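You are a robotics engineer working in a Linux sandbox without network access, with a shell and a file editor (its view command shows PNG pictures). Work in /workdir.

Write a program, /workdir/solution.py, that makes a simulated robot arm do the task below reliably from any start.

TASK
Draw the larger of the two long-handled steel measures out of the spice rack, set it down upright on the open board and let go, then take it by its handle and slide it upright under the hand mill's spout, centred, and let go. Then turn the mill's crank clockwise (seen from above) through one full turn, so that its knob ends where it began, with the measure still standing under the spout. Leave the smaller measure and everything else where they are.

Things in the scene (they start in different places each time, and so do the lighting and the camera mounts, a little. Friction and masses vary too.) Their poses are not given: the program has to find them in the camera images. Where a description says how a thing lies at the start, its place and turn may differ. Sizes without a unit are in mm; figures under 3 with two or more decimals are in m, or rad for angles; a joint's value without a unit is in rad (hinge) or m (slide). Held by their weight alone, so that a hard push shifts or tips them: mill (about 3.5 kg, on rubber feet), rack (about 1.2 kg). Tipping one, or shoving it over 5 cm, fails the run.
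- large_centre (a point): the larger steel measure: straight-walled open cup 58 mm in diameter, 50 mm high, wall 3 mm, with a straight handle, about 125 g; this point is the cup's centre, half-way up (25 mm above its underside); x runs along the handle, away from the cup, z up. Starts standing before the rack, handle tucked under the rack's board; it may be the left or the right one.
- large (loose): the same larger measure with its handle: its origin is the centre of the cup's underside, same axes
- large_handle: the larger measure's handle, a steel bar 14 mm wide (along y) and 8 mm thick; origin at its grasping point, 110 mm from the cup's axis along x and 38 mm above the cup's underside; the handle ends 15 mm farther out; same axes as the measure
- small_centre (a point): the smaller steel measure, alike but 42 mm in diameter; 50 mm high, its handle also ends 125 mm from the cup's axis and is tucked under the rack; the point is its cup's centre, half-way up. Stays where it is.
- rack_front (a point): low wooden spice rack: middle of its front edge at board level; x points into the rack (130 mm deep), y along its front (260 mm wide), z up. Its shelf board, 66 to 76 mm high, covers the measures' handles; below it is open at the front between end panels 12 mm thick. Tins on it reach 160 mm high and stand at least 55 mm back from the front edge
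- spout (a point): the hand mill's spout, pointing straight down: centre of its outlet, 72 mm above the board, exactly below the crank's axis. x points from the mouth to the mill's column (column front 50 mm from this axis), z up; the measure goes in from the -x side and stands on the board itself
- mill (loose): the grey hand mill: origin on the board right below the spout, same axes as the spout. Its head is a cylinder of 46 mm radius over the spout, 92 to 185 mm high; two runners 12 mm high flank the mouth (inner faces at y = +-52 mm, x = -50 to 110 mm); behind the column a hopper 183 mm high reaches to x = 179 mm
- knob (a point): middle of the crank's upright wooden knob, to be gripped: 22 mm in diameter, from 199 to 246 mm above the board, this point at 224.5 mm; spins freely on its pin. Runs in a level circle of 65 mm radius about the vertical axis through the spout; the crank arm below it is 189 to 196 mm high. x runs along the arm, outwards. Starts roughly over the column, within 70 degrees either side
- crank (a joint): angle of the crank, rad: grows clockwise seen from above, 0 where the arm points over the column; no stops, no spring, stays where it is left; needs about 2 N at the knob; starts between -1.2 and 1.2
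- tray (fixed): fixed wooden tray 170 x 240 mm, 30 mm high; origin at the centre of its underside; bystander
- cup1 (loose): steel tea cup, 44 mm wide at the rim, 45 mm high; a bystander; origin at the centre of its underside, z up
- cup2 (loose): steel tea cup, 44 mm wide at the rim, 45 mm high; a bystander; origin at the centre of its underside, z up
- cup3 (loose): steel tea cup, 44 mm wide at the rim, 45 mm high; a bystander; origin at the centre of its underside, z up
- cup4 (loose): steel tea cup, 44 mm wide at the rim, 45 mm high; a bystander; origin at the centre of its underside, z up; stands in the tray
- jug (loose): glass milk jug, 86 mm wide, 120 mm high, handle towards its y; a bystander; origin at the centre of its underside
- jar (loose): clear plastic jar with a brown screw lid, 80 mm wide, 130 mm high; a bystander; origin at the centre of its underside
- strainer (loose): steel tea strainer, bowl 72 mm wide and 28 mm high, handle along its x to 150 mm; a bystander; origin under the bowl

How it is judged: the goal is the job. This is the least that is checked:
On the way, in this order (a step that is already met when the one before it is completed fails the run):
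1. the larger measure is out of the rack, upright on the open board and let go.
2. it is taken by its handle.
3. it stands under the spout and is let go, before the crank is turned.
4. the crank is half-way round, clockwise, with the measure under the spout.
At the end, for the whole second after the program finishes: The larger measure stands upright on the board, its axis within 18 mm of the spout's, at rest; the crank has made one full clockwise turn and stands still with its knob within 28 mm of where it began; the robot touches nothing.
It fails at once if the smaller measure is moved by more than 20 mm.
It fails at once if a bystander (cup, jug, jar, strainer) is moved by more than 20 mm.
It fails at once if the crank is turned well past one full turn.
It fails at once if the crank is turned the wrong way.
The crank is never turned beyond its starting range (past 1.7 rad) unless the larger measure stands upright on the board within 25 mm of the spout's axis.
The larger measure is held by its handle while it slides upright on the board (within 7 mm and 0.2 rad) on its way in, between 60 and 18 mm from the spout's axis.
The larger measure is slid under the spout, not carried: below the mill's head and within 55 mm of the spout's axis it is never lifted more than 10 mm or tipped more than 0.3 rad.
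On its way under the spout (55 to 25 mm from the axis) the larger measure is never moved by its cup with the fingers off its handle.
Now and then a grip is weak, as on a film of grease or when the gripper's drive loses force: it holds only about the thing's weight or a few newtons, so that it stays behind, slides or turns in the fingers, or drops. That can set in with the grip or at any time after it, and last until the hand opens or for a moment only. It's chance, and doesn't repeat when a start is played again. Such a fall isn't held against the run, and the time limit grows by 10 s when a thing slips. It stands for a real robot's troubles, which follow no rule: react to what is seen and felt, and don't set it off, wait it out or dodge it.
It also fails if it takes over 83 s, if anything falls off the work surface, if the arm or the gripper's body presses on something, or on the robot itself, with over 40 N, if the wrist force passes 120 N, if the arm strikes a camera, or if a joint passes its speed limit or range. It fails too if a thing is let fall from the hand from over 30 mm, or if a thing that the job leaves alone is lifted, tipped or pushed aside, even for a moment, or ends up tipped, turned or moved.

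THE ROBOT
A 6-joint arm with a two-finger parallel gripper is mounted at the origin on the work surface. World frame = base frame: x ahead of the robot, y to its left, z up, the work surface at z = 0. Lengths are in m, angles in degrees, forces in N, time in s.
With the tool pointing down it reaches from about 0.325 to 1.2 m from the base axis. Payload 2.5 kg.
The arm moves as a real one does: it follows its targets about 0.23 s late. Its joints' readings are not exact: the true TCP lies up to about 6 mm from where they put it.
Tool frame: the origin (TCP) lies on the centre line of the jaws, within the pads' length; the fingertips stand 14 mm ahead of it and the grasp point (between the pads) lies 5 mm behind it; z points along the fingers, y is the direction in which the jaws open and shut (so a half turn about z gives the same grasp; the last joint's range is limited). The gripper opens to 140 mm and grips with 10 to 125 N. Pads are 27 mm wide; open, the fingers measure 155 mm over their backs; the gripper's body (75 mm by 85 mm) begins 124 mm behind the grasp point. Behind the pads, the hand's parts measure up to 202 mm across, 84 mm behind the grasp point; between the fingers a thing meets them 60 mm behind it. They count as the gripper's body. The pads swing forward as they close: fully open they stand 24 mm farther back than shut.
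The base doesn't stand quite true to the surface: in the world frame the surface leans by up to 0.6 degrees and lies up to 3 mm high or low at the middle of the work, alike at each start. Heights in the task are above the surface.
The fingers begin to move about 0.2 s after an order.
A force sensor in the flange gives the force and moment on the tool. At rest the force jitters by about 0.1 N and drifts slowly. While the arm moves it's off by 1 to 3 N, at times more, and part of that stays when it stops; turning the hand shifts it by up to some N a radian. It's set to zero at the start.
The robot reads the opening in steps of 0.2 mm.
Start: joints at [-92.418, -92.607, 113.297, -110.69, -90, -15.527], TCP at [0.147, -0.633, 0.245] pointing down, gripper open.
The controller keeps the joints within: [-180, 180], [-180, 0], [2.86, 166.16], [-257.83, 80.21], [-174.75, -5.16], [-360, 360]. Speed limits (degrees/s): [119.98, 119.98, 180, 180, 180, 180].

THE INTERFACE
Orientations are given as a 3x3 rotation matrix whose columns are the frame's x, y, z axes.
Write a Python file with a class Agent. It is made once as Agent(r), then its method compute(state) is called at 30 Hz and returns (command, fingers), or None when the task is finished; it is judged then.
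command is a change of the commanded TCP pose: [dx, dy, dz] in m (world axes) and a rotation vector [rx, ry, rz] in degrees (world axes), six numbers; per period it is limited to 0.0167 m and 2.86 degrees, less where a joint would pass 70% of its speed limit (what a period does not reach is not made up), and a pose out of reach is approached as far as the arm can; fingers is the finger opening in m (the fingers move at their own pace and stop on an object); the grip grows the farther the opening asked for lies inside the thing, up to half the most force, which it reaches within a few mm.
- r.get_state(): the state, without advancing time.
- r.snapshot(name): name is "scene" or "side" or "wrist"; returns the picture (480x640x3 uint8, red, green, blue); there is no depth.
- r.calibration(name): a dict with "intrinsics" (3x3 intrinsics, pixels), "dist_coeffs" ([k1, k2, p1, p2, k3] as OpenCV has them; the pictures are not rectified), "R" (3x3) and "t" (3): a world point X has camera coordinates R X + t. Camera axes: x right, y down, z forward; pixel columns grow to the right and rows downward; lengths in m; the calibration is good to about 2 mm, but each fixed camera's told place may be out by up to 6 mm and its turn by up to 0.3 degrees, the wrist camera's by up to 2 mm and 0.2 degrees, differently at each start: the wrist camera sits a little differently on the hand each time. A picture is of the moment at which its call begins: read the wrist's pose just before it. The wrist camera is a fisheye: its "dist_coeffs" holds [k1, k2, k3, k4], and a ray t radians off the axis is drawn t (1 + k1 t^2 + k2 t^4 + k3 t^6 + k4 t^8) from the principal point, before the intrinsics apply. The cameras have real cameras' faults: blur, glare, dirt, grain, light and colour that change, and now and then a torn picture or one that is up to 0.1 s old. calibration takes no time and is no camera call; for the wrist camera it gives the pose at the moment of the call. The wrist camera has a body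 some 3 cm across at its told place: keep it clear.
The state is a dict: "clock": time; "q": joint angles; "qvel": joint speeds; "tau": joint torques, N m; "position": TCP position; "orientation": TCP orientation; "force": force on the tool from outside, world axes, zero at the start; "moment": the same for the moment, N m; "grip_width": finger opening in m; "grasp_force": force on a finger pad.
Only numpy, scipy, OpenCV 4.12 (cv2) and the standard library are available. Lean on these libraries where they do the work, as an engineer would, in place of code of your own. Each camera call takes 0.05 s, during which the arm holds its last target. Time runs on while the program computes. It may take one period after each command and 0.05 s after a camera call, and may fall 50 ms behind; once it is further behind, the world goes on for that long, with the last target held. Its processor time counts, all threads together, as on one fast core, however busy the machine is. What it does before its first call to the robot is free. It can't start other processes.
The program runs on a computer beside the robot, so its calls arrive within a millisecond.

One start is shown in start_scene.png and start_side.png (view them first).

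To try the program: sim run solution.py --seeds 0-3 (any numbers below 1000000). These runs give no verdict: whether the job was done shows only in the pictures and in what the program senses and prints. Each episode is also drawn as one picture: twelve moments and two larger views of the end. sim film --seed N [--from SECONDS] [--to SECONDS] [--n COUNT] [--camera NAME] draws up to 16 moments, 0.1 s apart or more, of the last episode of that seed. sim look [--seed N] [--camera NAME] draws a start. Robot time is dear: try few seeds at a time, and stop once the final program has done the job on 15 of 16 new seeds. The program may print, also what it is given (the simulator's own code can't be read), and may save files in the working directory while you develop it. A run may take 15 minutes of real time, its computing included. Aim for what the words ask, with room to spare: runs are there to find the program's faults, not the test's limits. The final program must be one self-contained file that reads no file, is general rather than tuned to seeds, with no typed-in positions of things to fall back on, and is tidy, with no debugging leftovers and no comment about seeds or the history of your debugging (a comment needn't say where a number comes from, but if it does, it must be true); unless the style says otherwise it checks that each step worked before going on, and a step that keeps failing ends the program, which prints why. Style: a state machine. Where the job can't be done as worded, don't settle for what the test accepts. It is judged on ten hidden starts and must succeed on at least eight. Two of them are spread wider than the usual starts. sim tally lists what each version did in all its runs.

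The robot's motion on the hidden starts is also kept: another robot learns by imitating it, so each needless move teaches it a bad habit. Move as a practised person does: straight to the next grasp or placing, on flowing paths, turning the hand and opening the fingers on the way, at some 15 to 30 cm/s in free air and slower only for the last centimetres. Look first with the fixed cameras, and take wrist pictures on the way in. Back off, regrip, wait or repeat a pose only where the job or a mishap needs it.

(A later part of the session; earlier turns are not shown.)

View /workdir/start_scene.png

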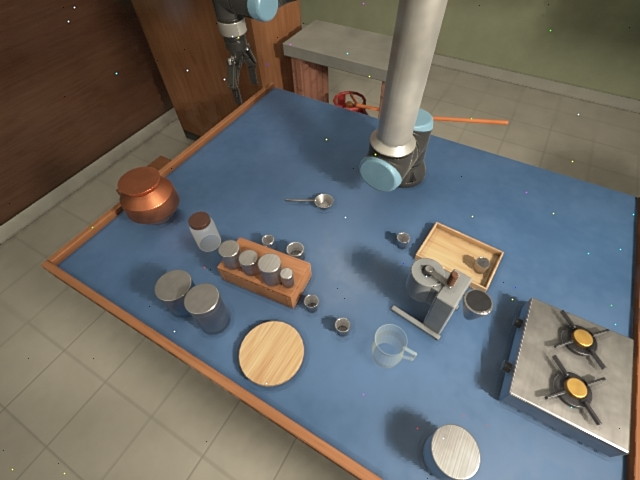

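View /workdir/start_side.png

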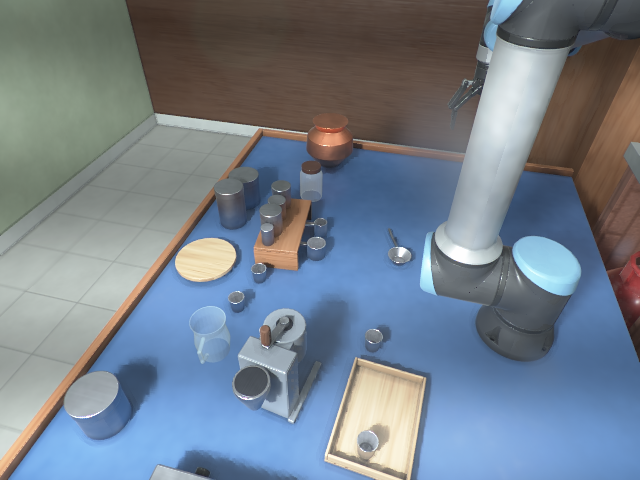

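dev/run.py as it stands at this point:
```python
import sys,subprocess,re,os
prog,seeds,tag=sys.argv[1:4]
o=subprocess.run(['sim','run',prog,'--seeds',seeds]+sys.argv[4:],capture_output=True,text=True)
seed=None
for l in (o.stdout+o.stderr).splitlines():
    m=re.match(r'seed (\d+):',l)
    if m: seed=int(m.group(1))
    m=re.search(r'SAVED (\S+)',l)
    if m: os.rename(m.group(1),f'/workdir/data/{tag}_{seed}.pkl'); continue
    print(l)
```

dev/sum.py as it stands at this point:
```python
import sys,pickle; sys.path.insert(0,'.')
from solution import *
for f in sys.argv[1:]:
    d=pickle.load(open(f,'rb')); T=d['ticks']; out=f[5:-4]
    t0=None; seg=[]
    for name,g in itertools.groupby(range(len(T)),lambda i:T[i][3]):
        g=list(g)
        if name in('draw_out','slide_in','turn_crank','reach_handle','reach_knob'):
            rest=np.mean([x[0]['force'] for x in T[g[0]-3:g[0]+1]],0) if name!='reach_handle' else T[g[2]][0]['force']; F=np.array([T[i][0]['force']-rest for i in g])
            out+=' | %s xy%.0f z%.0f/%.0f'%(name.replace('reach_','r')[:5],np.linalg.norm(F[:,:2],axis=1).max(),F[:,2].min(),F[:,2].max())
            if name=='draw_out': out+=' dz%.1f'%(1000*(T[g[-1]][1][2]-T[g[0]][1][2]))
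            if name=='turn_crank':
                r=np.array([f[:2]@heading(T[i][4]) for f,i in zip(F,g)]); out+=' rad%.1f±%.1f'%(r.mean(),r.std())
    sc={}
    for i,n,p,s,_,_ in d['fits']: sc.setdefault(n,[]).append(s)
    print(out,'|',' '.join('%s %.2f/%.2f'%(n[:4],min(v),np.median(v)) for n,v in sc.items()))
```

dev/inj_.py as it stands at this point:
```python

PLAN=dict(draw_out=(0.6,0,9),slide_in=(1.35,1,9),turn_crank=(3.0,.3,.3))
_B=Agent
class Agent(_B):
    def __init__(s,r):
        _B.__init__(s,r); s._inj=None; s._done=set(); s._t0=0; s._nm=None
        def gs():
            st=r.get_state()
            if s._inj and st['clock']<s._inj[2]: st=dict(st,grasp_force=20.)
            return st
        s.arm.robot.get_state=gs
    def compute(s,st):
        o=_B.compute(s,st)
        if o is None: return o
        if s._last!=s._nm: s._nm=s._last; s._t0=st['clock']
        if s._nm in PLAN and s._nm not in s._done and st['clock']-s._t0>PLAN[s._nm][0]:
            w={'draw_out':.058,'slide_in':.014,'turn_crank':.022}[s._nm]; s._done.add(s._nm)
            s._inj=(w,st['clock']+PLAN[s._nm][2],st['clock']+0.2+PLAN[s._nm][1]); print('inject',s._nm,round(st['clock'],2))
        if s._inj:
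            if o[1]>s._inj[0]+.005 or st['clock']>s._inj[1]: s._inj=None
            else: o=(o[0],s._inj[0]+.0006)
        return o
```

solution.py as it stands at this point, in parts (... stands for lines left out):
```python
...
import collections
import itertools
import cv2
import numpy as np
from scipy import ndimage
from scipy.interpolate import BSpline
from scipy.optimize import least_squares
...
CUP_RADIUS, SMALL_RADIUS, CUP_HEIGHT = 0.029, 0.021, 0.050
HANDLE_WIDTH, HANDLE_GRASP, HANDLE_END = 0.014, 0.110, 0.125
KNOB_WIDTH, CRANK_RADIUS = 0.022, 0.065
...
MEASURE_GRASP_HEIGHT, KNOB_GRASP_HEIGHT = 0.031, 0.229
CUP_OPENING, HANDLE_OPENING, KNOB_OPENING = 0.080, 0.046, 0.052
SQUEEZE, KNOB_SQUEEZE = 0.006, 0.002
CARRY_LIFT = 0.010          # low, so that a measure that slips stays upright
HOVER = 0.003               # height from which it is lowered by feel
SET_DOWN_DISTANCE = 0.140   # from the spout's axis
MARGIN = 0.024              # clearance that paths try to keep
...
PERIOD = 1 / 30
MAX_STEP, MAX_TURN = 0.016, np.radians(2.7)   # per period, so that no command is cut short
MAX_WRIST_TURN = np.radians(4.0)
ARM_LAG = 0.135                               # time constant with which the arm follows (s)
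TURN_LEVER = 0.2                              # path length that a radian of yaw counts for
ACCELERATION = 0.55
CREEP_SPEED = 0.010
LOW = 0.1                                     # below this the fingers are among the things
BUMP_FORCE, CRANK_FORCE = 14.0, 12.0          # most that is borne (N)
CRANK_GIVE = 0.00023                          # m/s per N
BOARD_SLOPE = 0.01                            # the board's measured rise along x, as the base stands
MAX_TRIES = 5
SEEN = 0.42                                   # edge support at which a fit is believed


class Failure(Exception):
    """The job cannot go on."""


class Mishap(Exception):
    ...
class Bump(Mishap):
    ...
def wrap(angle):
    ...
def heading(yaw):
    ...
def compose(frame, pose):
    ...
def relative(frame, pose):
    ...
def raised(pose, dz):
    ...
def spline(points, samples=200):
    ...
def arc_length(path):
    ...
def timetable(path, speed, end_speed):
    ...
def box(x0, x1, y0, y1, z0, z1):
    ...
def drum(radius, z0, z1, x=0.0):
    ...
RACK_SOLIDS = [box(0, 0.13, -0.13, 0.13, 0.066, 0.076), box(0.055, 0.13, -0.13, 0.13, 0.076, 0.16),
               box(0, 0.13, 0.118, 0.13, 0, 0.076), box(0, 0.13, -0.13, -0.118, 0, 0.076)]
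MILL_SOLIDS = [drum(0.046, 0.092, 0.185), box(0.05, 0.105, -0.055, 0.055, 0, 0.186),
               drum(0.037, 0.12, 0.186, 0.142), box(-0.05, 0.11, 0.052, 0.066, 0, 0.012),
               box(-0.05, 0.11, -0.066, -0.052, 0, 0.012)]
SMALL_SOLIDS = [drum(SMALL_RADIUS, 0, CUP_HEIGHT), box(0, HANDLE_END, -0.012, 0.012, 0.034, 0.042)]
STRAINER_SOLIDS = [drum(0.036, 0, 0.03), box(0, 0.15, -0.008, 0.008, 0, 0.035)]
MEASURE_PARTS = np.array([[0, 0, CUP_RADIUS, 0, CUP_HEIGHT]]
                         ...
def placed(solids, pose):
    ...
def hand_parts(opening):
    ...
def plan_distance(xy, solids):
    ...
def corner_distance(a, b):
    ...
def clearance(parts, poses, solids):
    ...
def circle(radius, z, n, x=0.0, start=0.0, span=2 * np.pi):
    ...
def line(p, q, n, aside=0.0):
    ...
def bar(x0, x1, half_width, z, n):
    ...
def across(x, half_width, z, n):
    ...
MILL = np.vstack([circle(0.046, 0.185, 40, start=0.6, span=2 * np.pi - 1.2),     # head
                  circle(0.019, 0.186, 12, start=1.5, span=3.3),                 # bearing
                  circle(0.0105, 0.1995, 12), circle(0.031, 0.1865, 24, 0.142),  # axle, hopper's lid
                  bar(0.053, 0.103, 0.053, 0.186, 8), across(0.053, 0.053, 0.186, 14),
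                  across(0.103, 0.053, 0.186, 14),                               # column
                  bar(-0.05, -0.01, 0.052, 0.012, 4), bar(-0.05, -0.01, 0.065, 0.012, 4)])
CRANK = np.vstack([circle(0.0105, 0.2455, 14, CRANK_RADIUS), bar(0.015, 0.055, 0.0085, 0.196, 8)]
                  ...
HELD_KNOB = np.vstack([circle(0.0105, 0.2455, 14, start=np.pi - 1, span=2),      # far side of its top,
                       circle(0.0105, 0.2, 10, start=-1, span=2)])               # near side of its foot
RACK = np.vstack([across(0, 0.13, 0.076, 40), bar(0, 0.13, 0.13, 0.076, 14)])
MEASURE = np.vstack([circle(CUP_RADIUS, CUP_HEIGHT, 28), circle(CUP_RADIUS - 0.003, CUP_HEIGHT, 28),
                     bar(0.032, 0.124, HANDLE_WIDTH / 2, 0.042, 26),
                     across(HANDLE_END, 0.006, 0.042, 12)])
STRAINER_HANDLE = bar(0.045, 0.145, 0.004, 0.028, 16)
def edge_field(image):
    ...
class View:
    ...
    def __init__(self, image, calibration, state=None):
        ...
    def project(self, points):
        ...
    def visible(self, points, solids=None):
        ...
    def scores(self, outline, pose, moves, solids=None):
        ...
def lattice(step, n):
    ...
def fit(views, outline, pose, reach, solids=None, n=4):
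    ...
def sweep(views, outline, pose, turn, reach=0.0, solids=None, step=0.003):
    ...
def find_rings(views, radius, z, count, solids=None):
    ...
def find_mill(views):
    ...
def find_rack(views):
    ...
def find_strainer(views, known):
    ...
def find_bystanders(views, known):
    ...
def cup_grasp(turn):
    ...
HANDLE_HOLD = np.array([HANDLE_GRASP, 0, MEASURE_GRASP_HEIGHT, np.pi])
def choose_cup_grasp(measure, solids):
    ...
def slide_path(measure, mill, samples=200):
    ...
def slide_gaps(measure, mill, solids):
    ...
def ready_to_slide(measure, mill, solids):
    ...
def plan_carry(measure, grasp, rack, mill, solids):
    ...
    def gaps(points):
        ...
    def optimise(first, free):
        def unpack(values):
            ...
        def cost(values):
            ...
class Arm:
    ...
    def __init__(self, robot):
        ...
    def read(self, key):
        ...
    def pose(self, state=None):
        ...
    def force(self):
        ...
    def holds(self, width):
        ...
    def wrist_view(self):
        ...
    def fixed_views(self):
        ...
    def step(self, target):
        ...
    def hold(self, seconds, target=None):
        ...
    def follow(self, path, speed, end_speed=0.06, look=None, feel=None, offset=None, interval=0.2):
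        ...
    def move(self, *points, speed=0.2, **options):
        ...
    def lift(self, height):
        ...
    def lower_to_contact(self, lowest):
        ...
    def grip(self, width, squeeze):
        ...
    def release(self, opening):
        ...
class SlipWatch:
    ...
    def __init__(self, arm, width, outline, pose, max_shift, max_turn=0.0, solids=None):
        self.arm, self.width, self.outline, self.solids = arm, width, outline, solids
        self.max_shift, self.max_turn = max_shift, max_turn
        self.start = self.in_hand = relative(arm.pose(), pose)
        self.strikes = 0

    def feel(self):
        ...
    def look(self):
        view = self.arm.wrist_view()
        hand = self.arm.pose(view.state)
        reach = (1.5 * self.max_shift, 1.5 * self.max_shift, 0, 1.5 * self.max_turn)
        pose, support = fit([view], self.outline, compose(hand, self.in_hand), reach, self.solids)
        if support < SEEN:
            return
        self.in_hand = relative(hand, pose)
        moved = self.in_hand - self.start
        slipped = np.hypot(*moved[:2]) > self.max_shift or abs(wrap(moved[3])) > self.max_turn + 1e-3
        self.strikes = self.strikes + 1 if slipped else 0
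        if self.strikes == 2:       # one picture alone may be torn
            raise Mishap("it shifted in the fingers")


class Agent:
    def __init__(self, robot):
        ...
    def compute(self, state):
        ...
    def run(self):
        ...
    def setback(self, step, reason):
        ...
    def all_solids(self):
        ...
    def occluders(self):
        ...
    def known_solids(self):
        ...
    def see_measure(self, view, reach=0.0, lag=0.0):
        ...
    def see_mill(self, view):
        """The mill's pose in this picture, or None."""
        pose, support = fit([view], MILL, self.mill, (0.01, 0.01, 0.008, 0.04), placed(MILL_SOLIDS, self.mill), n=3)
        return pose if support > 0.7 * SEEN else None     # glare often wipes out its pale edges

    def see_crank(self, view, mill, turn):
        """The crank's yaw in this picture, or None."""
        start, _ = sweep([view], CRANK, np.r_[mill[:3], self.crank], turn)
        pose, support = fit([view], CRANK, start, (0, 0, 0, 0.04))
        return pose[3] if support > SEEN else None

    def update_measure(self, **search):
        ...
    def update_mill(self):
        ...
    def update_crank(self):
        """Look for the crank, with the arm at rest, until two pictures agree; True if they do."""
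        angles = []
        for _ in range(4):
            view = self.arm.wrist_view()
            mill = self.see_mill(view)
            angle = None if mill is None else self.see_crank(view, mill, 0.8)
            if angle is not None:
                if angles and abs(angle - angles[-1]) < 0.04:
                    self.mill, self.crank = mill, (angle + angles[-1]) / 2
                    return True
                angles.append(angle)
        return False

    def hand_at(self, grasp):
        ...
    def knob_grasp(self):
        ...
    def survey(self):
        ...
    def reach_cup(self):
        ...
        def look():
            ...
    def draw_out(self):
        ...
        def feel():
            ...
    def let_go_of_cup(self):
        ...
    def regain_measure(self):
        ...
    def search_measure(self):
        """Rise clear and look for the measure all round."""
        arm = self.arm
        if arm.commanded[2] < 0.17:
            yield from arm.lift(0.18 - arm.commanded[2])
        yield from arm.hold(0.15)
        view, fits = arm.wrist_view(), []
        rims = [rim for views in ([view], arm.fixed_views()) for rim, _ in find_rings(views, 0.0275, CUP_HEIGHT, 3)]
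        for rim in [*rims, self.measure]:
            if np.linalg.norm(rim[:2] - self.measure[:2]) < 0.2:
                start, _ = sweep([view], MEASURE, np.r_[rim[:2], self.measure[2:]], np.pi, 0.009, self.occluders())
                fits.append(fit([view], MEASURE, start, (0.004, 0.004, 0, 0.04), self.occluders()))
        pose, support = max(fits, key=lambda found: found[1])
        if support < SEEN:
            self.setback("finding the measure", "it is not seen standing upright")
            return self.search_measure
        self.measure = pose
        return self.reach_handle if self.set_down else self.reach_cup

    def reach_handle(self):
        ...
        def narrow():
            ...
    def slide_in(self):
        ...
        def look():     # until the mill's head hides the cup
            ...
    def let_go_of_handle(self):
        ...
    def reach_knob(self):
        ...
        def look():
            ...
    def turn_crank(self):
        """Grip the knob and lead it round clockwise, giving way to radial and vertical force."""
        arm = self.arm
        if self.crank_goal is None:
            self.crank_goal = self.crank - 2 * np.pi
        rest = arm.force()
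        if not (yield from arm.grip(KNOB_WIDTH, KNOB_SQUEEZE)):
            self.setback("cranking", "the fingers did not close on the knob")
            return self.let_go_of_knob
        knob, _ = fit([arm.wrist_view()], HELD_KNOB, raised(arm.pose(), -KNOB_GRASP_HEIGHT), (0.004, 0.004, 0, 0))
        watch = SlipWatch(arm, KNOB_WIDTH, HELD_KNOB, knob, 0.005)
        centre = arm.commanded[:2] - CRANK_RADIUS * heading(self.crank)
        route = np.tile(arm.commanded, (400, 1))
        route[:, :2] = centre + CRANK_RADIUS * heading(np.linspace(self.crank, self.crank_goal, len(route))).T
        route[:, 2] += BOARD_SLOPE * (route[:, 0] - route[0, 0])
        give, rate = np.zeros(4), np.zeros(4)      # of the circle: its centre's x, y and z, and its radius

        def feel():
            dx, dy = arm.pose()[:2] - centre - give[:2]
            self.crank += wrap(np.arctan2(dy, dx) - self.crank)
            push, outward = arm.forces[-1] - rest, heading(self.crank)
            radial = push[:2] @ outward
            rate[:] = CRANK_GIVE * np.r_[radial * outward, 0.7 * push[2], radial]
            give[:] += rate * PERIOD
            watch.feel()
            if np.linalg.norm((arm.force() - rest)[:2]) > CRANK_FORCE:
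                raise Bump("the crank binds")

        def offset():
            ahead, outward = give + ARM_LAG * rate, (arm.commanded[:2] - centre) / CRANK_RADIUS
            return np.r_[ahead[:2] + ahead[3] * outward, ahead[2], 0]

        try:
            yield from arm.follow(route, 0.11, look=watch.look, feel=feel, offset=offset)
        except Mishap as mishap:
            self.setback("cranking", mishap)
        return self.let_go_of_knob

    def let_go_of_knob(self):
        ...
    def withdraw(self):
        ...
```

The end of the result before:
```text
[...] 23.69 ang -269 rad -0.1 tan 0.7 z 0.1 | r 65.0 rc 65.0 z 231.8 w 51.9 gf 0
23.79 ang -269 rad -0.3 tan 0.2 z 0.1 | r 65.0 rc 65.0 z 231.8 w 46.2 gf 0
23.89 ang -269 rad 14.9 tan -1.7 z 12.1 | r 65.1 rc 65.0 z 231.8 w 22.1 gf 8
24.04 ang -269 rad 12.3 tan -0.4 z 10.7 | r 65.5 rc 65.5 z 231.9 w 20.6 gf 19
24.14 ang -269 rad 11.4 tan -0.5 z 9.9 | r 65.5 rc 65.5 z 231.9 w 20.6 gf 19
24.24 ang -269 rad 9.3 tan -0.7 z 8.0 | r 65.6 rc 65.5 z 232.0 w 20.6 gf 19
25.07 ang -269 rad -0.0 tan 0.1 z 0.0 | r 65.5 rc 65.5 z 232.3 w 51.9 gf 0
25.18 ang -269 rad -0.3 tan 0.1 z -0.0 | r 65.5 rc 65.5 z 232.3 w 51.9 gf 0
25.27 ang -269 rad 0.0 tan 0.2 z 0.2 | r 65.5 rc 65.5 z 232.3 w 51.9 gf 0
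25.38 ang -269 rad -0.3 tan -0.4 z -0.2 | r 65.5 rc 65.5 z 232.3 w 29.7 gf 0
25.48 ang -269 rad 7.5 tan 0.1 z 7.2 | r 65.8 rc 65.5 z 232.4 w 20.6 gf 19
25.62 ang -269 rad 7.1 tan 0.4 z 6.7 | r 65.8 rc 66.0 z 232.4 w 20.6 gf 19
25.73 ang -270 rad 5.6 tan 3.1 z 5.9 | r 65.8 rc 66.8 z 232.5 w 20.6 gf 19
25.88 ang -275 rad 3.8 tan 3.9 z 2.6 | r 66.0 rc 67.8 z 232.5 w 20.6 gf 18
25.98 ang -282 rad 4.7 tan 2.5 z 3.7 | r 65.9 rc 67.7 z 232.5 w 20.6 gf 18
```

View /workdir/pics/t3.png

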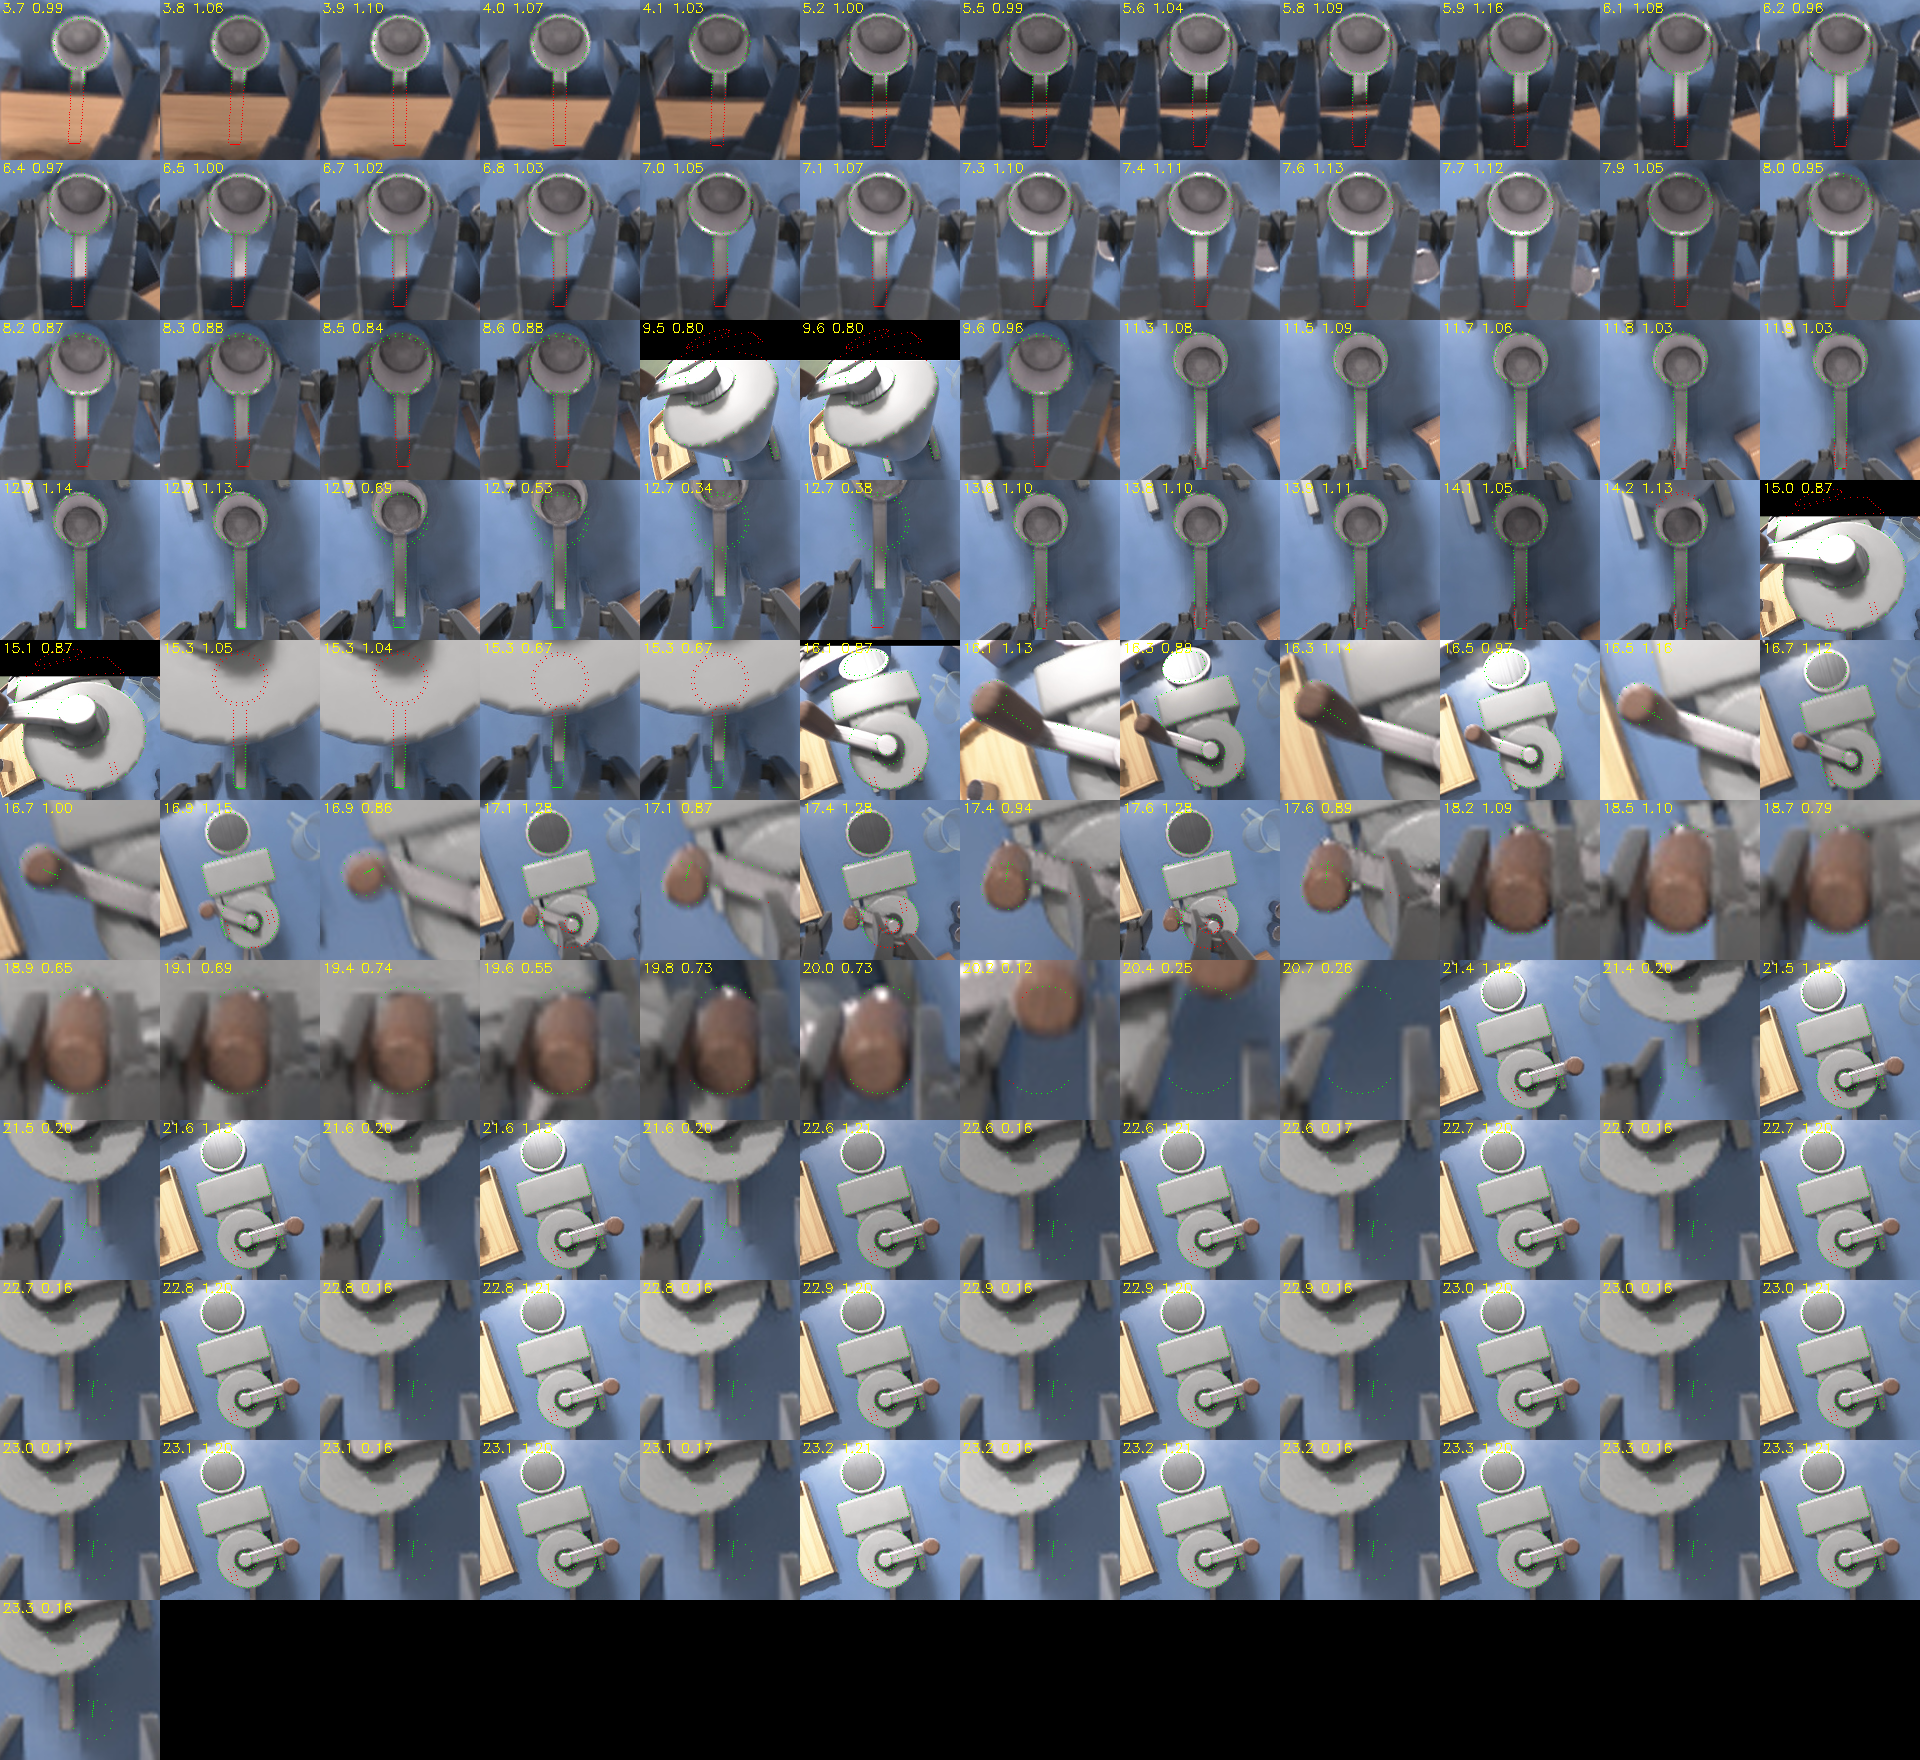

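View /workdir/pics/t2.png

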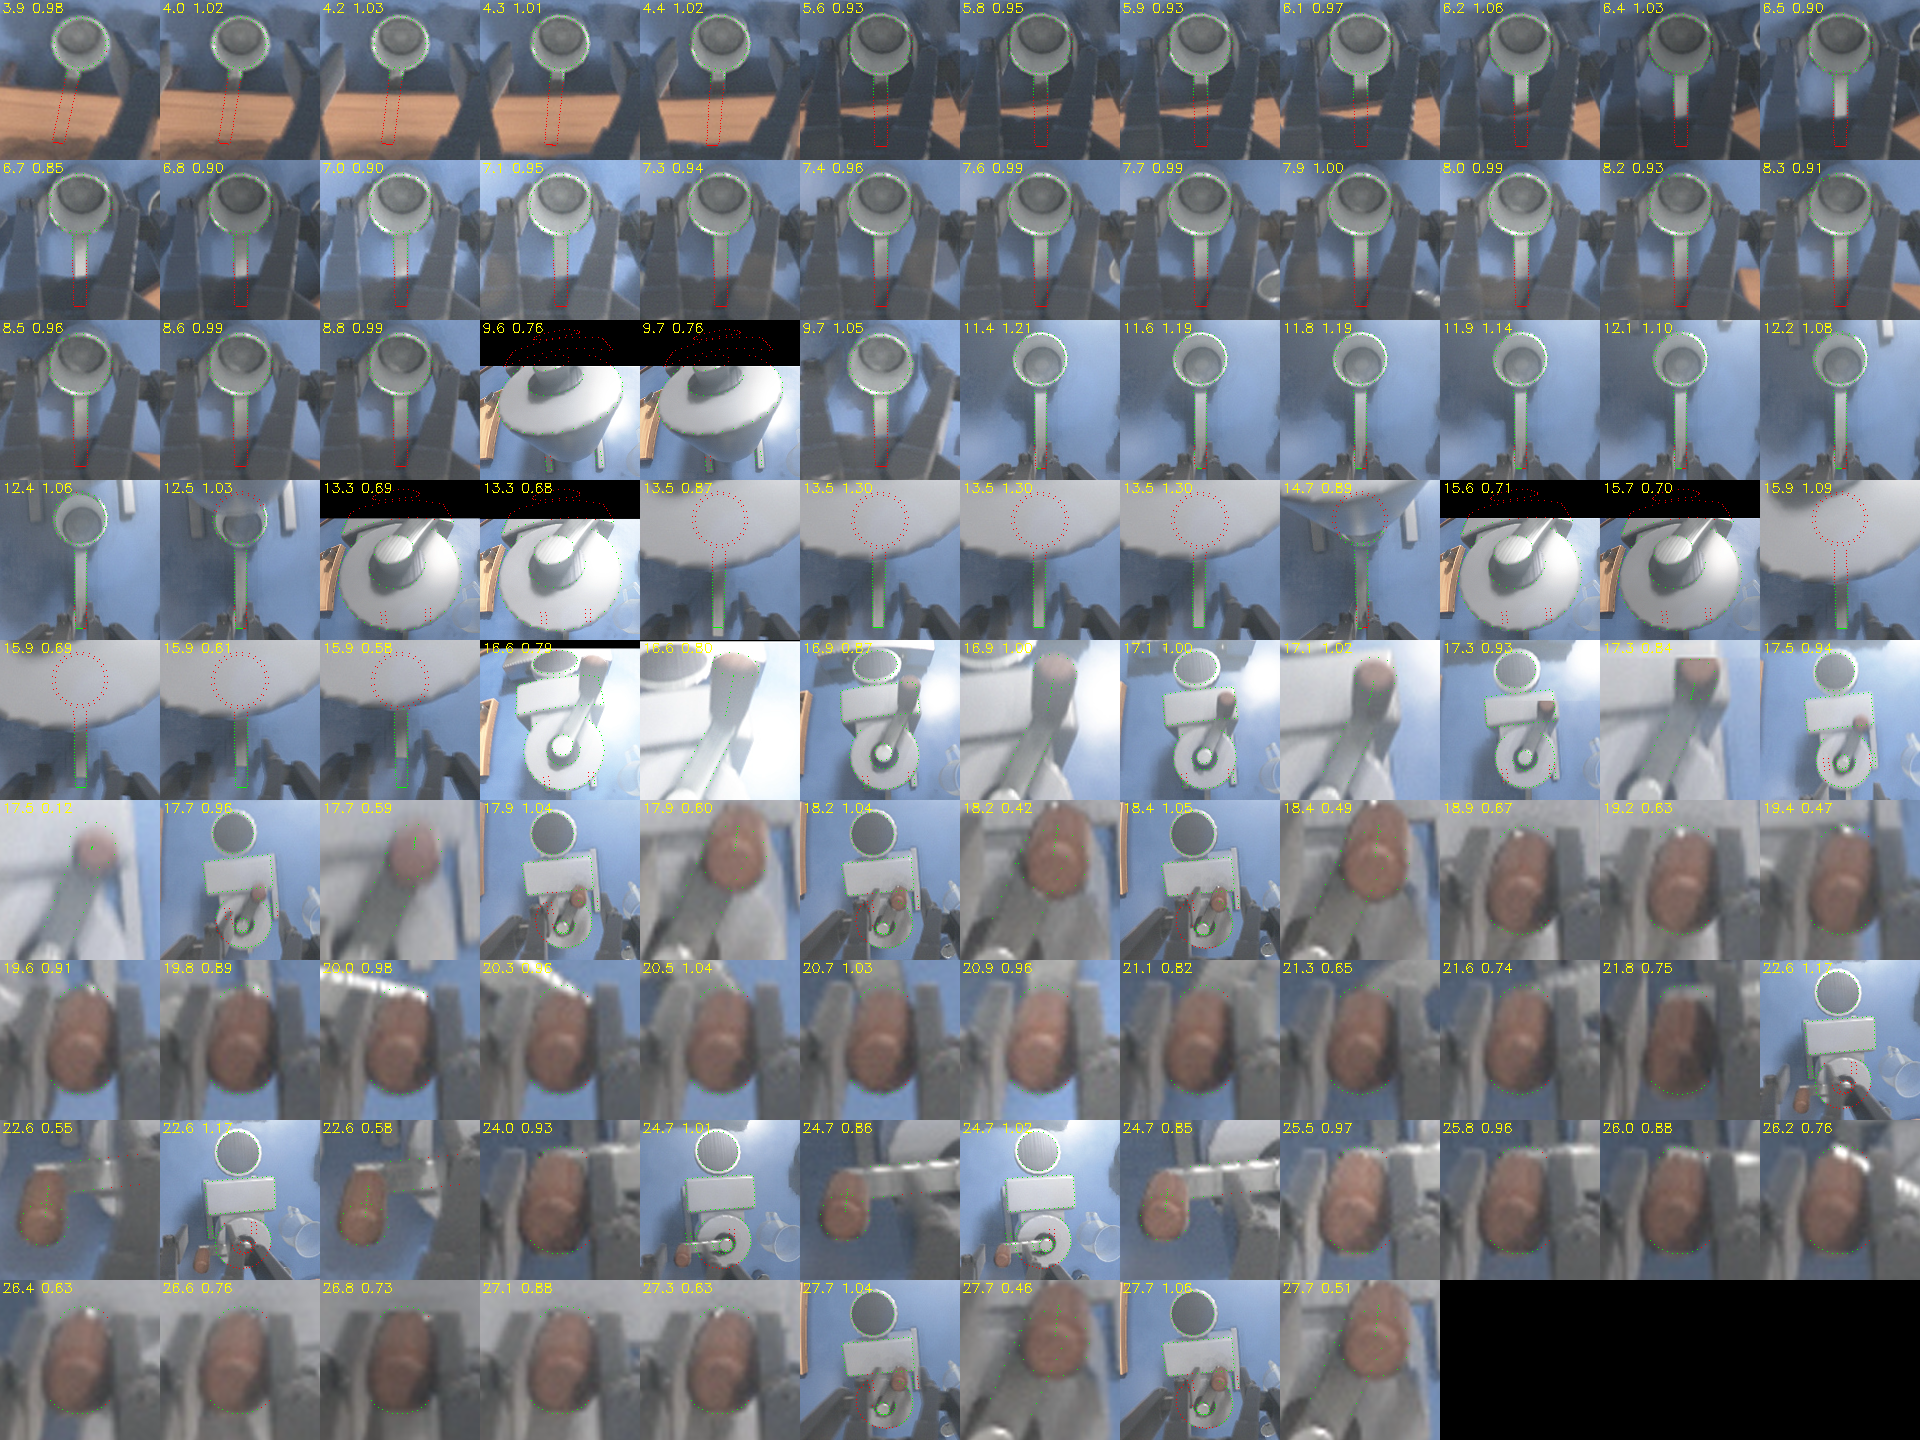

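```bash
cd /workdir; python3 - <<'E'
exec(open('dev/ed.py').read())
rep("SEEN = 0.42                                   # edge support at which a fit is believed","SEEN, FAINT = 0.42, 0.3                       # edge support at which a fit is believed")
rep("return pose if support > 0.7 * SEEN else None","return pose if support > FAINT else None")
rep("return pose[3] if support > SEEN else None","return pose[3] if support > FAINT else None")
rep("self.see_crank(view, mill, 0.8)","self.see_crank(view, mill, 2.4)")
rep("""        if support < SEEN:
            return
        self.in_hand = relative(hand, pose)
        moved = self.in_hand - self.start
        slipped = np.hypot(*moved[:2]) > self.max_shift or abs(wrap(moved[3])) > self.max_turn + 1e-3
""","""        if support > SEEN:
            self.in_hand = relative(hand, pose)
        moved = self.in_hand - self.start
        slipped = (support < FAINT * self.support or np.hypot(*moved[:2]) > self.max_shift
                   or abs(wrap(moved[3])) > self.max_turn + 1e-3)
        self.support = max(self.support, min(support, 1.0))
""")
rep("""        self.strikes = 0

""","""        self.support = 0.0      # the best with which it has been seen
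        self.strikes = 0

""")
rep("""            if np.linalg.norm((arm.force() - rest)[:2]) > CRANK_FORCE:
""","""            if start - self.crank > 0.4 and np.linalg.norm((arm.force() - rest)[:2]) > CRANK_FORCE:
""")
rep("""        centre = arm.commanded[:2] - CRANK_RADIUS * heading(self.crank)
""","""        start = self.crank
        centre = arm.commanded[:2] - CRANK_RADIUS * heading(start)
""")
rep("np.linspace(self.crank, self.crank_goal","np.linspace(start, self.crank_goal")
rep("14.0, 12.0 ","14.0, 13.0 ")
done()
E
sed -i "s/'draw_out':.058/'draw_out':.062/" dev/inj.py
inj(){ sed "s/PLAN_HERE/$1/" dev/inj.py > dev/inj_.py; python3 dev/mk.py dev/inj_.py; python3 dev/run.py dev/dbg.py $2 inj; }
inj "dict(draw_out=(1.4,1,9),turn_crank=(1.8,1,9))" 3
inj "dict(draw_out=(0.45,0,9),turn_crank=(0.2,1,9))" 16
inj "dict(draw_out=(2.8,1,9),slide_in=(0.3,1,9),turn_crank=(2.6,1,.25))" 21
python3 dev/sum.py data/inj_{3,16,21}.pkl
```

```text
seed 3: ran (35.06 s, 1.59 s of it while the program computed)
  peaks (forces smoothed over 0.04 s; joint_speed as a share of its limit): {'wrist_N': 15.71, 'joint_speed': 0.36}
  printed:
    inject draw_out 6.07
    6.7 s, drawing out: it slipped from the fingers
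    11.4 s, drawing out: it shifted in the fingers
    inject turn_crank 26.59
    27.6 s, cranking: it shifted in the fingers
    28.0 s, finishing the turn: 217 degrees are left
    done: the measure is under the spout and the crank has made its turn
    reach_cup@0.0 draw_out@4.6 regain_measure@6.7 reach_cup@7.0 draw_out@8.9 regain_measure@11.4 reach_cup@11.8 draw_out@14.9 let_go_of_cup@18.0 reach_handle@18.2 slide_in@19.8 let_go_of_handle@21.9 reach_knob@22.2 turn_crank@24.8 let_go_of_knob@27.6 reach_knob@27.9 turn_crank@28.9 let_go_of_knob@32.2 withdraw@32.5 None@33.5
    miss mm [ 0.8 -1.8] turn deg 360.0 side -0.5
seed 3 drawn, picture: /workdir/pics/film_43_3.png
1 run
seed 16: ran (27.93 s, 1.3 s of it while the program computed)
  peaks (forces smoothed over 0.04 s; joint_speed as a share of its limit): {'wrist_N': 15.93, 'joint_speed': 0.39}
  printed:
    inject draw_out 5.13
    5.7 s, drawing out: it slipped from the fingers
    inject turn_crank 17.96
    19.6 s, cranking: it slipped from the fingers
    20.0 s, finishing the turn: 300 degrees are left
    done: the measure is under the spout and the crank has made its turn
    reach_cup@0.0 draw_out@4.7 regain_measure@5.7 reach_cup@6.0 draw_out@6.6 let_go_of_cup@11.0 reach_handle@11.2 slide_in@12.6 let_go_of_handle@14.7 reach_knob@15.1 turn_crank@17.7 let_go_of_knob@19.6 reach_knob@19.9 turn_crank@20.9 let_go_of_knob@25.0 withdraw@25.4 None@26.4
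    miss mm [ 0.1 -4.8] turn deg 358.9 side -0.1
seed 16 drawn, picture: /workdir/pics/film_44_16.png
1 run
seed 21: ran (34.06 s, 1.24 s of it while the program computed)
  peaks (forces smoothed over 0.04 s; joint_speed as a share of its limit): {'wrist_N': 22.73, 'joint_speed': 0.37}
  printed:
    inject draw_out 7.4
    8.0 s, drawing out: it slipped from the fingers
    inject slide_in 14.23
    15.3 s, sliding in: it shifted in the fingers
    inject turn_crank 27.06
    28.2 s, cranking: the hand met something
    28.6 s, finishing the turn: 106 degrees are left
    done: the measure is under the spout and the crank has made its turn
    reach_cup@0.0 draw_out@4.5 regain_measure@8.0 reach_cup@8.4 draw_out@9.7 let_go_of_cup@12.3 reach_handle@12.5 slide_in@13.9 regain_measure@15.3 search_measure@15.8 reach_handle@17.3 slide_in@19.3 let_go_of_handle@21.5 reach_knob@21.8 turn_crank@24.4 let_go_of_knob@28.2 reach_knob@28.5 turn_crank@29.1 let_go_of_knob@31.2 withdraw@31.5 None@32.5
    miss mm [-0.  -1.3] turn deg 361.0 side 0.3
seed 21 drawn, picture: /workdir/pics/film_45_21.png
1 run
inj_3 | draw_ xy3 z-2/7 dz10.0 | draw_ xy5 z-2/9 dz-8.3 | draw_ xy4 z-2/13 dz3.4 | rhand xy2 z-2/3 | slide xy3 z-0/3 | rknob xy4 z-2/2 | turn_ xy9 z-1/3 rad-0.5±2.7 | rknob xy2 z-0/1 | turn_ xy8 z-4/5 rad1.3±3.9 | MEAS 0.64/1.04 MILL 0.82/1.08 CRAN 0.77/0.98 HELD 0.16/0.81
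inj_16 | draw_ xy2 z-1/11 dz5.0 | draw_ xy9 z-3/10 dz1.6 | rhand xy2 z-1/1 | slide xy3 z-0/2 | rknob xy3 z-2/2 | turn_ xy8 z-0/3 rad-1.4±2.0 | rknob xy1 z-1/1 | turn_ xy11 z-4/6 rad0.9±4.3 | MEAS 0.74/1.05 MILL 0.82/1.04 CRAN 0.36/0.77 HELD 0.66/1.00
inj_21 | draw_ xy5 z-4/6 dz10.0 | draw_ xy11 z-3/33 dz1.1 | rhand xy2 z-2/1 | slide xy3 z-1/2 | rhand xy2 z-2/2 | slide xy3 z0/3 | rknob xy3 z-2/3 | turn_ xy20 z-4/14 rad1.7±5.8 | rknob xy1 z-1/0 | turn_ xy14 z-2/11 rad0.5±5.5 | MEAS 0.49/1.12 MILL 0.76/1.10 CRAN 0.37/0.97 HELD 0.74/1.04
```

```bash
cd /workdir; python3 dev/an.py data/inj_3.pkl v | awk '($1>6 && $1<18.5)' | cut -c1-110; python3 - <<'E'
import pickle,numpy as np
for s in (3,21):
  d=pickle.load(open(f'data/inj_{s}.pkl','rb'))
  for x in d['ticks'][::5]:
    if 6.3<x[0]['clock']<(15.5 if s==3 else 12.5): print('%.2f'%x[0]['clock'],x[3],np.round(x[1]*[1000,1000,1000,57.3],1),np.round(x[0]['force'],1),round(x[0]['grip_width']*1000,1))
E
sim film --seed 3 --from 6 --to 18 --n 16 --camera side
```

```text
6.13 MEASURE [ 498.8 -207.9    9.7  -20.6] 0.96 [ -0.4   0.  -31.5 179. ]
6.28 MEASURE [ 485.1 -199.     9.7  -29.7] 0.98 [ -0.3  -0.2 -31.5 177.9]
7.03 MEASURE [ 481.7 -194.3    0.   -43.6] 1.06 [-19.1  -2.5 -41.  176.5]
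9.29 MEASURE [ 482.4 -194.6    0.   -43.7] 1.03 [-3.000e-01 -1.000e-01 -3.150e+01  1.399e+02]
9.51 MEASURE [ 4.866e+02 -1.947e+02 -1.000e-01 -5.620e+01] 1.00 [ -5.1   0.2 -31.5 127.5]
9.66 MEASURE [ 485.4 -192.9    2.   -59.4] 1.08 [-5.200e+00 -1.000e-01 -3.150e+01  1.251e+02]
11.81 MEASURE [ 482.1 -190.3    0.   -60.7] 1.07 [ -4.2  -0.2 -22.9 125.4]
15.24 MEASURE [ 483.3 -191.5    0.   -60.8] 1.04 [  -0.9   -0.5  -31.5 -165.2]
15.46 MEASURE [ 4.829e+02 -1.913e+02  1.000e-01 -4.209e+02] 1.07 [  -0.9   -0.5  -31.5 -165.2]
15.61 MEASURE [ 480.3 -189.6    1.9 -421.4] 1.04 [  -0.9   -0.4  -31.5 -165. ]
15.76 MEASURE [ 473.1 -184.2    6.6 -424. ] 1.03 [  -0.9   -0.4  -31.5 -165.1]
15.91 MEASURE [ 460.2 -172.1    9.3 -429.2] 1.06 [  -1.1   -0.3  -31.5 -165.4]
16.06 MEASURE [ 448.7 -151.8    9.7 -434.8] 1.09 [  -1.1   -0.3  -31.5 -164.8]
16.21 MEASURE [ 445.4 -126.2    9.6 -440.7] 1.09 [  -1.1   -0.3  -31.5 -164.9]
16.36 MEASURE [ 450.   -98.9    9.4 -442.4] 1.05 [  -1.     0.   -31.5 -161.5]
16.51 MEASURE [ 460.4  -72.1    9.4 -446.5] 1.07 [  -0.9    0.   -31.5 -161. ]
16.66 MEASURE [ 473.9  -46.1    9.5 -450.5] 1.06 [-1.000e+00  1.000e-01 -3.150e+01 -1.607e+02]
16.81 MEASURE [ 489.4  -20.8    9.5 -455. ] 1.01 [  -1.    -0.2  -31.5 -161.1]
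16.96 MEASURE [ 505.4    4.     9.4 -459. ] 0.89 [  -1.    -0.3  -31.5 -161. ]
17.11 MEASURE [ 519.    25.4    8.6 -462.1] 0.90 [  -1.1   -0.2  -31.5 -160.6]
17.26 MEASURE [ 527.4   38.7    7.1 -464.5] 0.90 [  -1.1   -0.2  -31.5 -160.8]
17.41 MEASURE [ 532.3   46.6    5.6 -465.8] 0.91 [-1.000e+00 -1.000e-01 -3.150e+01 -1.608e+02]
17.56 MEASURE [ 536.    52.3    3.7 -466.7] 0.92 [-1.000e+00 -1.000e-01 -3.150e+01 -1.608e+02]
17.71 MEASURE [ 538.1   54.8    2.9 -467.2] 0.95 [-1.000e+00 -1.000e-01 -3.150e+01 -1.608e+02]
18.16 MILL [561.4 191.1   3.3  84.9] 0.83 [121.9  62.2 -31.4  31.3]
18.21 MILL [561.4 191.    3.3  84.9] 0.82 [121.8  61.8 -31.2  31.4]
18.26 MEASURE [ 539.1   57.4    3.3 -468. ] 0.96 [   1.2    0.3  -31.2 -161.5]
6.50 draw_out [ 465.5 -184.    41.  -220.1] [-2.5 -3.3 -0.2] 62.6
6.67 regain_measure [ 465.5 -184.    41.  -220.1] [-1.3 -3.6  0. ] 62.6
6.83 regain_measure [ 465.5 -184.    41.  -220.1] [-2.2 -3.9 -0.2] 62.6
7.00 regain_measure [ 465.5 -184.    41.  -220.1] [-1.7 -4.2 -0.3] 80.0
7.22 reach_cup [ 466.2 -184.4   40.6 -218.5] [-1.8 -4.4 -0.8] 80.0
7.38 reach_cup [ 468.7 -186.    39.  -212.8] [-2.  -4.  -0.5] 80.0
7.55 reach_cup [ 470.9 -187.4   37.6 -207.8] [-1.3 -4.1 -1.2] 80.0
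7.72 reach_cup [ 472.9 -188.7   36.4 -203.3] [-1.9 -4.5 -0.4] 80.0
7.88 reach_cup [ 475.1 -190.1   35.1 -198.5] [-1.4 -4.2  0.4] 80.0
8.05 reach_cup [ 477.2 -191.4   33.8 -193.7] [-1.  -4.2 -0.2] 80.0
8.22 reach_cup [ 479.2 -192.7   32.5 -189.2] [-1.7 -3.7 -0.8] 80.0
8.38 reach_cup [ 480.5 -193.5   31.8 -186.4] [-1.2 -4.2  0.5] 80.0
8.55 reach_cup [ 481.6 -194.3   31.  -183.7] [-0.5 -3.9 -0.8] 80.0
8.72 reach_cup [ 481.9 -194.5   30.8 -183. ] [-1.2 -3.3 -0.7] 80.0
8.88 reach_cup [ 481.7 -194.3   31.  -183.6] [-0.8 -3.9 -0.7] 80.0
9.38 draw_out [ 481.3 -193.9   31.7 -183.8] [-1.4 -2.9  8.1] 56.3
9.59 draw_out [ 475.  -186.8   40.8 -188. ] [-1.  -3.9 -1. ] 56.1
9.81 draw_out [ 477.9 -190.1   36.7 -186.1] [-1.1 -3.2 -1.2] 56.1
9.97 draw_out [ 477.9 -190.1   36.7 -186.1] [-1.1 -3.4 -0.2] 56.1
10.14 draw_out [ 477.9 -190.1   35.1 -186.1] [-1.3 -3.4  0.3] 56.1
10.31 draw_out [ 477.9 -190.1   33.4 -186.1] [-1.4 -4.2 -0.1] 56.1
10.47 draw_out [ 477.9 -190.1   31.7 -186.1] [-1.7 -3.8 -0.5] 56.1
10.64 draw_out [ 477.9 -190.1   30.1 -186.1] [-1.1 -3.3  0.7] 56.1
10.81 draw_out [ 477.9 -190.1   28.4 -186.1] [-0.7 -3.1  1.1] 56.1
10.97 draw_out [ 477.9 -190.1   26.7 -186.1] [-0.3 -3.3  1.1] 56.1
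11.14 draw_out [ 477.9 -190.1   25.1 -186.1] [-0.1 -3.5  0.7] 56.1
11.31 draw_out [ 477.9 -190.1   23.4 -186.1] [-0.4 -3.4  0.6] 56.1
11.47 regain_measure [ 477.9 -190.1   22.7 -186.1] [-1.  -3.2  0.5] 56.1
11.64 regain_measure [ 477.9 -190.1   22.7 -186.1] [-0.8 -3.5 -0.5] 62.1
11.81 reach_cup [ 477.9 -190.1   22.7 -186.2] [-1.  -3.5 -0.9] 80.0
12.03 reach_cup [ 478.1 -190.1   23.1 -188.9] [-1.  -3.7 -0.5] 80.0
12.19 reach_cup [ 478.4 -190.1   23.7 -194.5] [-0.6 -4.   0. ] 80.0
12.36 reach_cup [ 478.7 -190.1   24.3 -199.4] [-0.5 -3.8 -0.4] 80.0
12.53 reach_cup [ 479.  -190.1   24.9 -204.2] [-1.2 -3.9 -0. ] 80.0
12.69 reach_cup [ 479.3 -190.2   25.4 -208.8] [-1.6 -3.4  0.1] 80.0
12.86 reach_cup [ 479.6 -190.2   26.  -213.7] [-1.6 -3.7 -1. ] 80.0
13.03 reach_cup [ 479.9 -190.2   26.6 -218.6] [-0.9 -3.7 -0.2] 80.0
13.19 reach_cup [ 480.1 -190.2   27.1 -223.1] [-1.5 -4.  -1. ] 80.0
13.36 reach_cup [ 480.4 -190.2   27.7 -228. ] [-1.6 -4.  -0.2] 80.0
13.53 reach_cup [ 480.7 -190.3   28.3 -232.9] [-1.8 -4.1 -1.5] 80.0
13.69 reach_cup [ 481.  -190.3   28.8 -237.5] [-2.8 -4.2 -0.3] 80.0
13.86 reach_cup [ 481.3 -190.3   29.4 -242.3] [-2.6 -4.4 -1. ] 80.0
14.03 reach_cup [ 481.6 -190.3   30.  -247.2] [-3.7 -3.3 -0.4] 80.0
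14.19 reach_cup [ 481.8 -190.3   30.5 -251.4] [-2.5 -3.8 -0.7] 80.0
14.36 reach_cup [ 482.  -190.3   30.8 -253.7] [-2.8 -3.6 -0.6] 80.0
14.53 reach_cup [ 482.1 -190.3   31.1 -256.3] [-3.  -2.7 -0.9] 80.0
14.69 reach_cup [ 482.1 -190.3   31.  -255.9] [-3.4 -3.1 -1. ] 80.0
14.86 draw_out [ 482.1 -190.3   31.  -255.7] [-2.9 -3.9 -0.7] 80.0
15.36 draw_out [ 481.1 -189.6   32.2 -256. ] [-3.7 -2.9  8.2] 54.7
6.53 draw_out [ 462.1 -212.2   41.  -233.4] [-1.4 -4.4 -1.3] 56.5
6.80 draw_out [ 461.7 -168.9   41.  -245.8] [-3.  -2.8 -1.2] 56.5
7.02 draw_out [ 468.9 -123.6   41.  -254.6] [-2.2 -2.3 -1.9] 56.5
7.28 draw_out [ 478.5  -79.6   41.  -261.4] [-2.8 -3.8 -3.7] 56.5
7.55 draw_out [ 492.6  -26.4   41.  -267.9] [-2.4 -0.6 -1.4] 56.5
7.77 draw_out [ 492.   -29.3   41.  -267.4] [-2.3  0.4  1.4] 62.6
7.93 draw_out [ 492.   -29.3   41.  -267.4] [-3.3 -1.6 -0.2] 62.6
8.10 regain_measure [ 492.   -29.3   41.  -267.4] [-3.8 -1.9 -0.4] 62.6
8.27 regain_measure [ 492.   -29.3   41.  -267.4] [-3.6 -1.9  0. ] 76.6
8.48 reach_cup [ 492.   -29.6   40.8 -267.7] [-3.7 -2.1 -0.3] 80.0
8.65 reach_cup [ 492.   -34.3   38.5 -272.1] [-3.6 -2.1 -0.5] 80.0
8.82 reach_cup [ 491.9  -39.9   35.7 -277.2] [-3.7 -1.8 -0.5] 80.0
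8.98 reach_cup [ 491.9  -44.6   33.4 -281.6] [-3.4 -0.5  0.5] 80.0
9.15 reach_cup [ 491.9  -47.    32.2 -283.8] [-2.7 -0.5  0.5] 80.0
9.32 reach_cup [ 491.9  -49.8   30.8 -286.4] [-3.7 -1.   0.2] 80.0
9.48 reach_cup [ 491.9  -49.7   30.8 -286.4] [-3.  -1.2  0.7] 80.0
9.65 draw_out [ 491.9  -49.4   31.  -286.1] [-3.4 -1.  -0. ] 80.0
9.82 draw_out [ 491.9  -49.4   31.  -286.1] [-3.7 -0.6  0. ] 80.0
9.98 draw_out [ 491.9  -49.4   31.  -286.1] [-5.8  1.3 11.6] 56.5
10.20 draw_out [ 493.1  -44.9   34.5 -286. ] [-3.5 -2.8  4.8] 56.5
10.47 draw_out [ 505.2   -0.6   42.  -285.7] [-4.  -1.4 -1.4] 56.3
10.68 draw_out [ 520.7   56.4   41.  -285.2] [-4.  -3.2  0.2] 56.3
10.95 draw_out [ 533.7  104.    40.4 -284.8] [-4.3 -2.1 -1.3] 56.3
11.22 draw_out [ 540.9  130.4   37.7 -284.6] [-3.   0.2 -2.1] 56.3
11.43 draw_out [ 544.2  142.4   34.2 -284.5] [-4.  -1.3 -1.6] 56.3
11.70 draw_out [ 544.2  142.6   33.8 -284.5] [-2.9 -0.9 -1.9] 56.3
11.92 draw_out [ 544.   142.    33.  -284.5] [-4.1 -1.5 -1.2] 56.3
12.08 draw_out [ 544.   142.    31.3 -284.5] [-3.6 -1.5 -1.4] 56.3
12.25 draw_out [ 544.   142.    35.1 -284.5] [-7.6 -1.3 12. ] 56.3
12.42 let_go_of_cup [ 544.   142.    32.1 -284.5] [-3.  -1.3  1.3] 56.3
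picture: /workdir/pics/part_0_3.png
```

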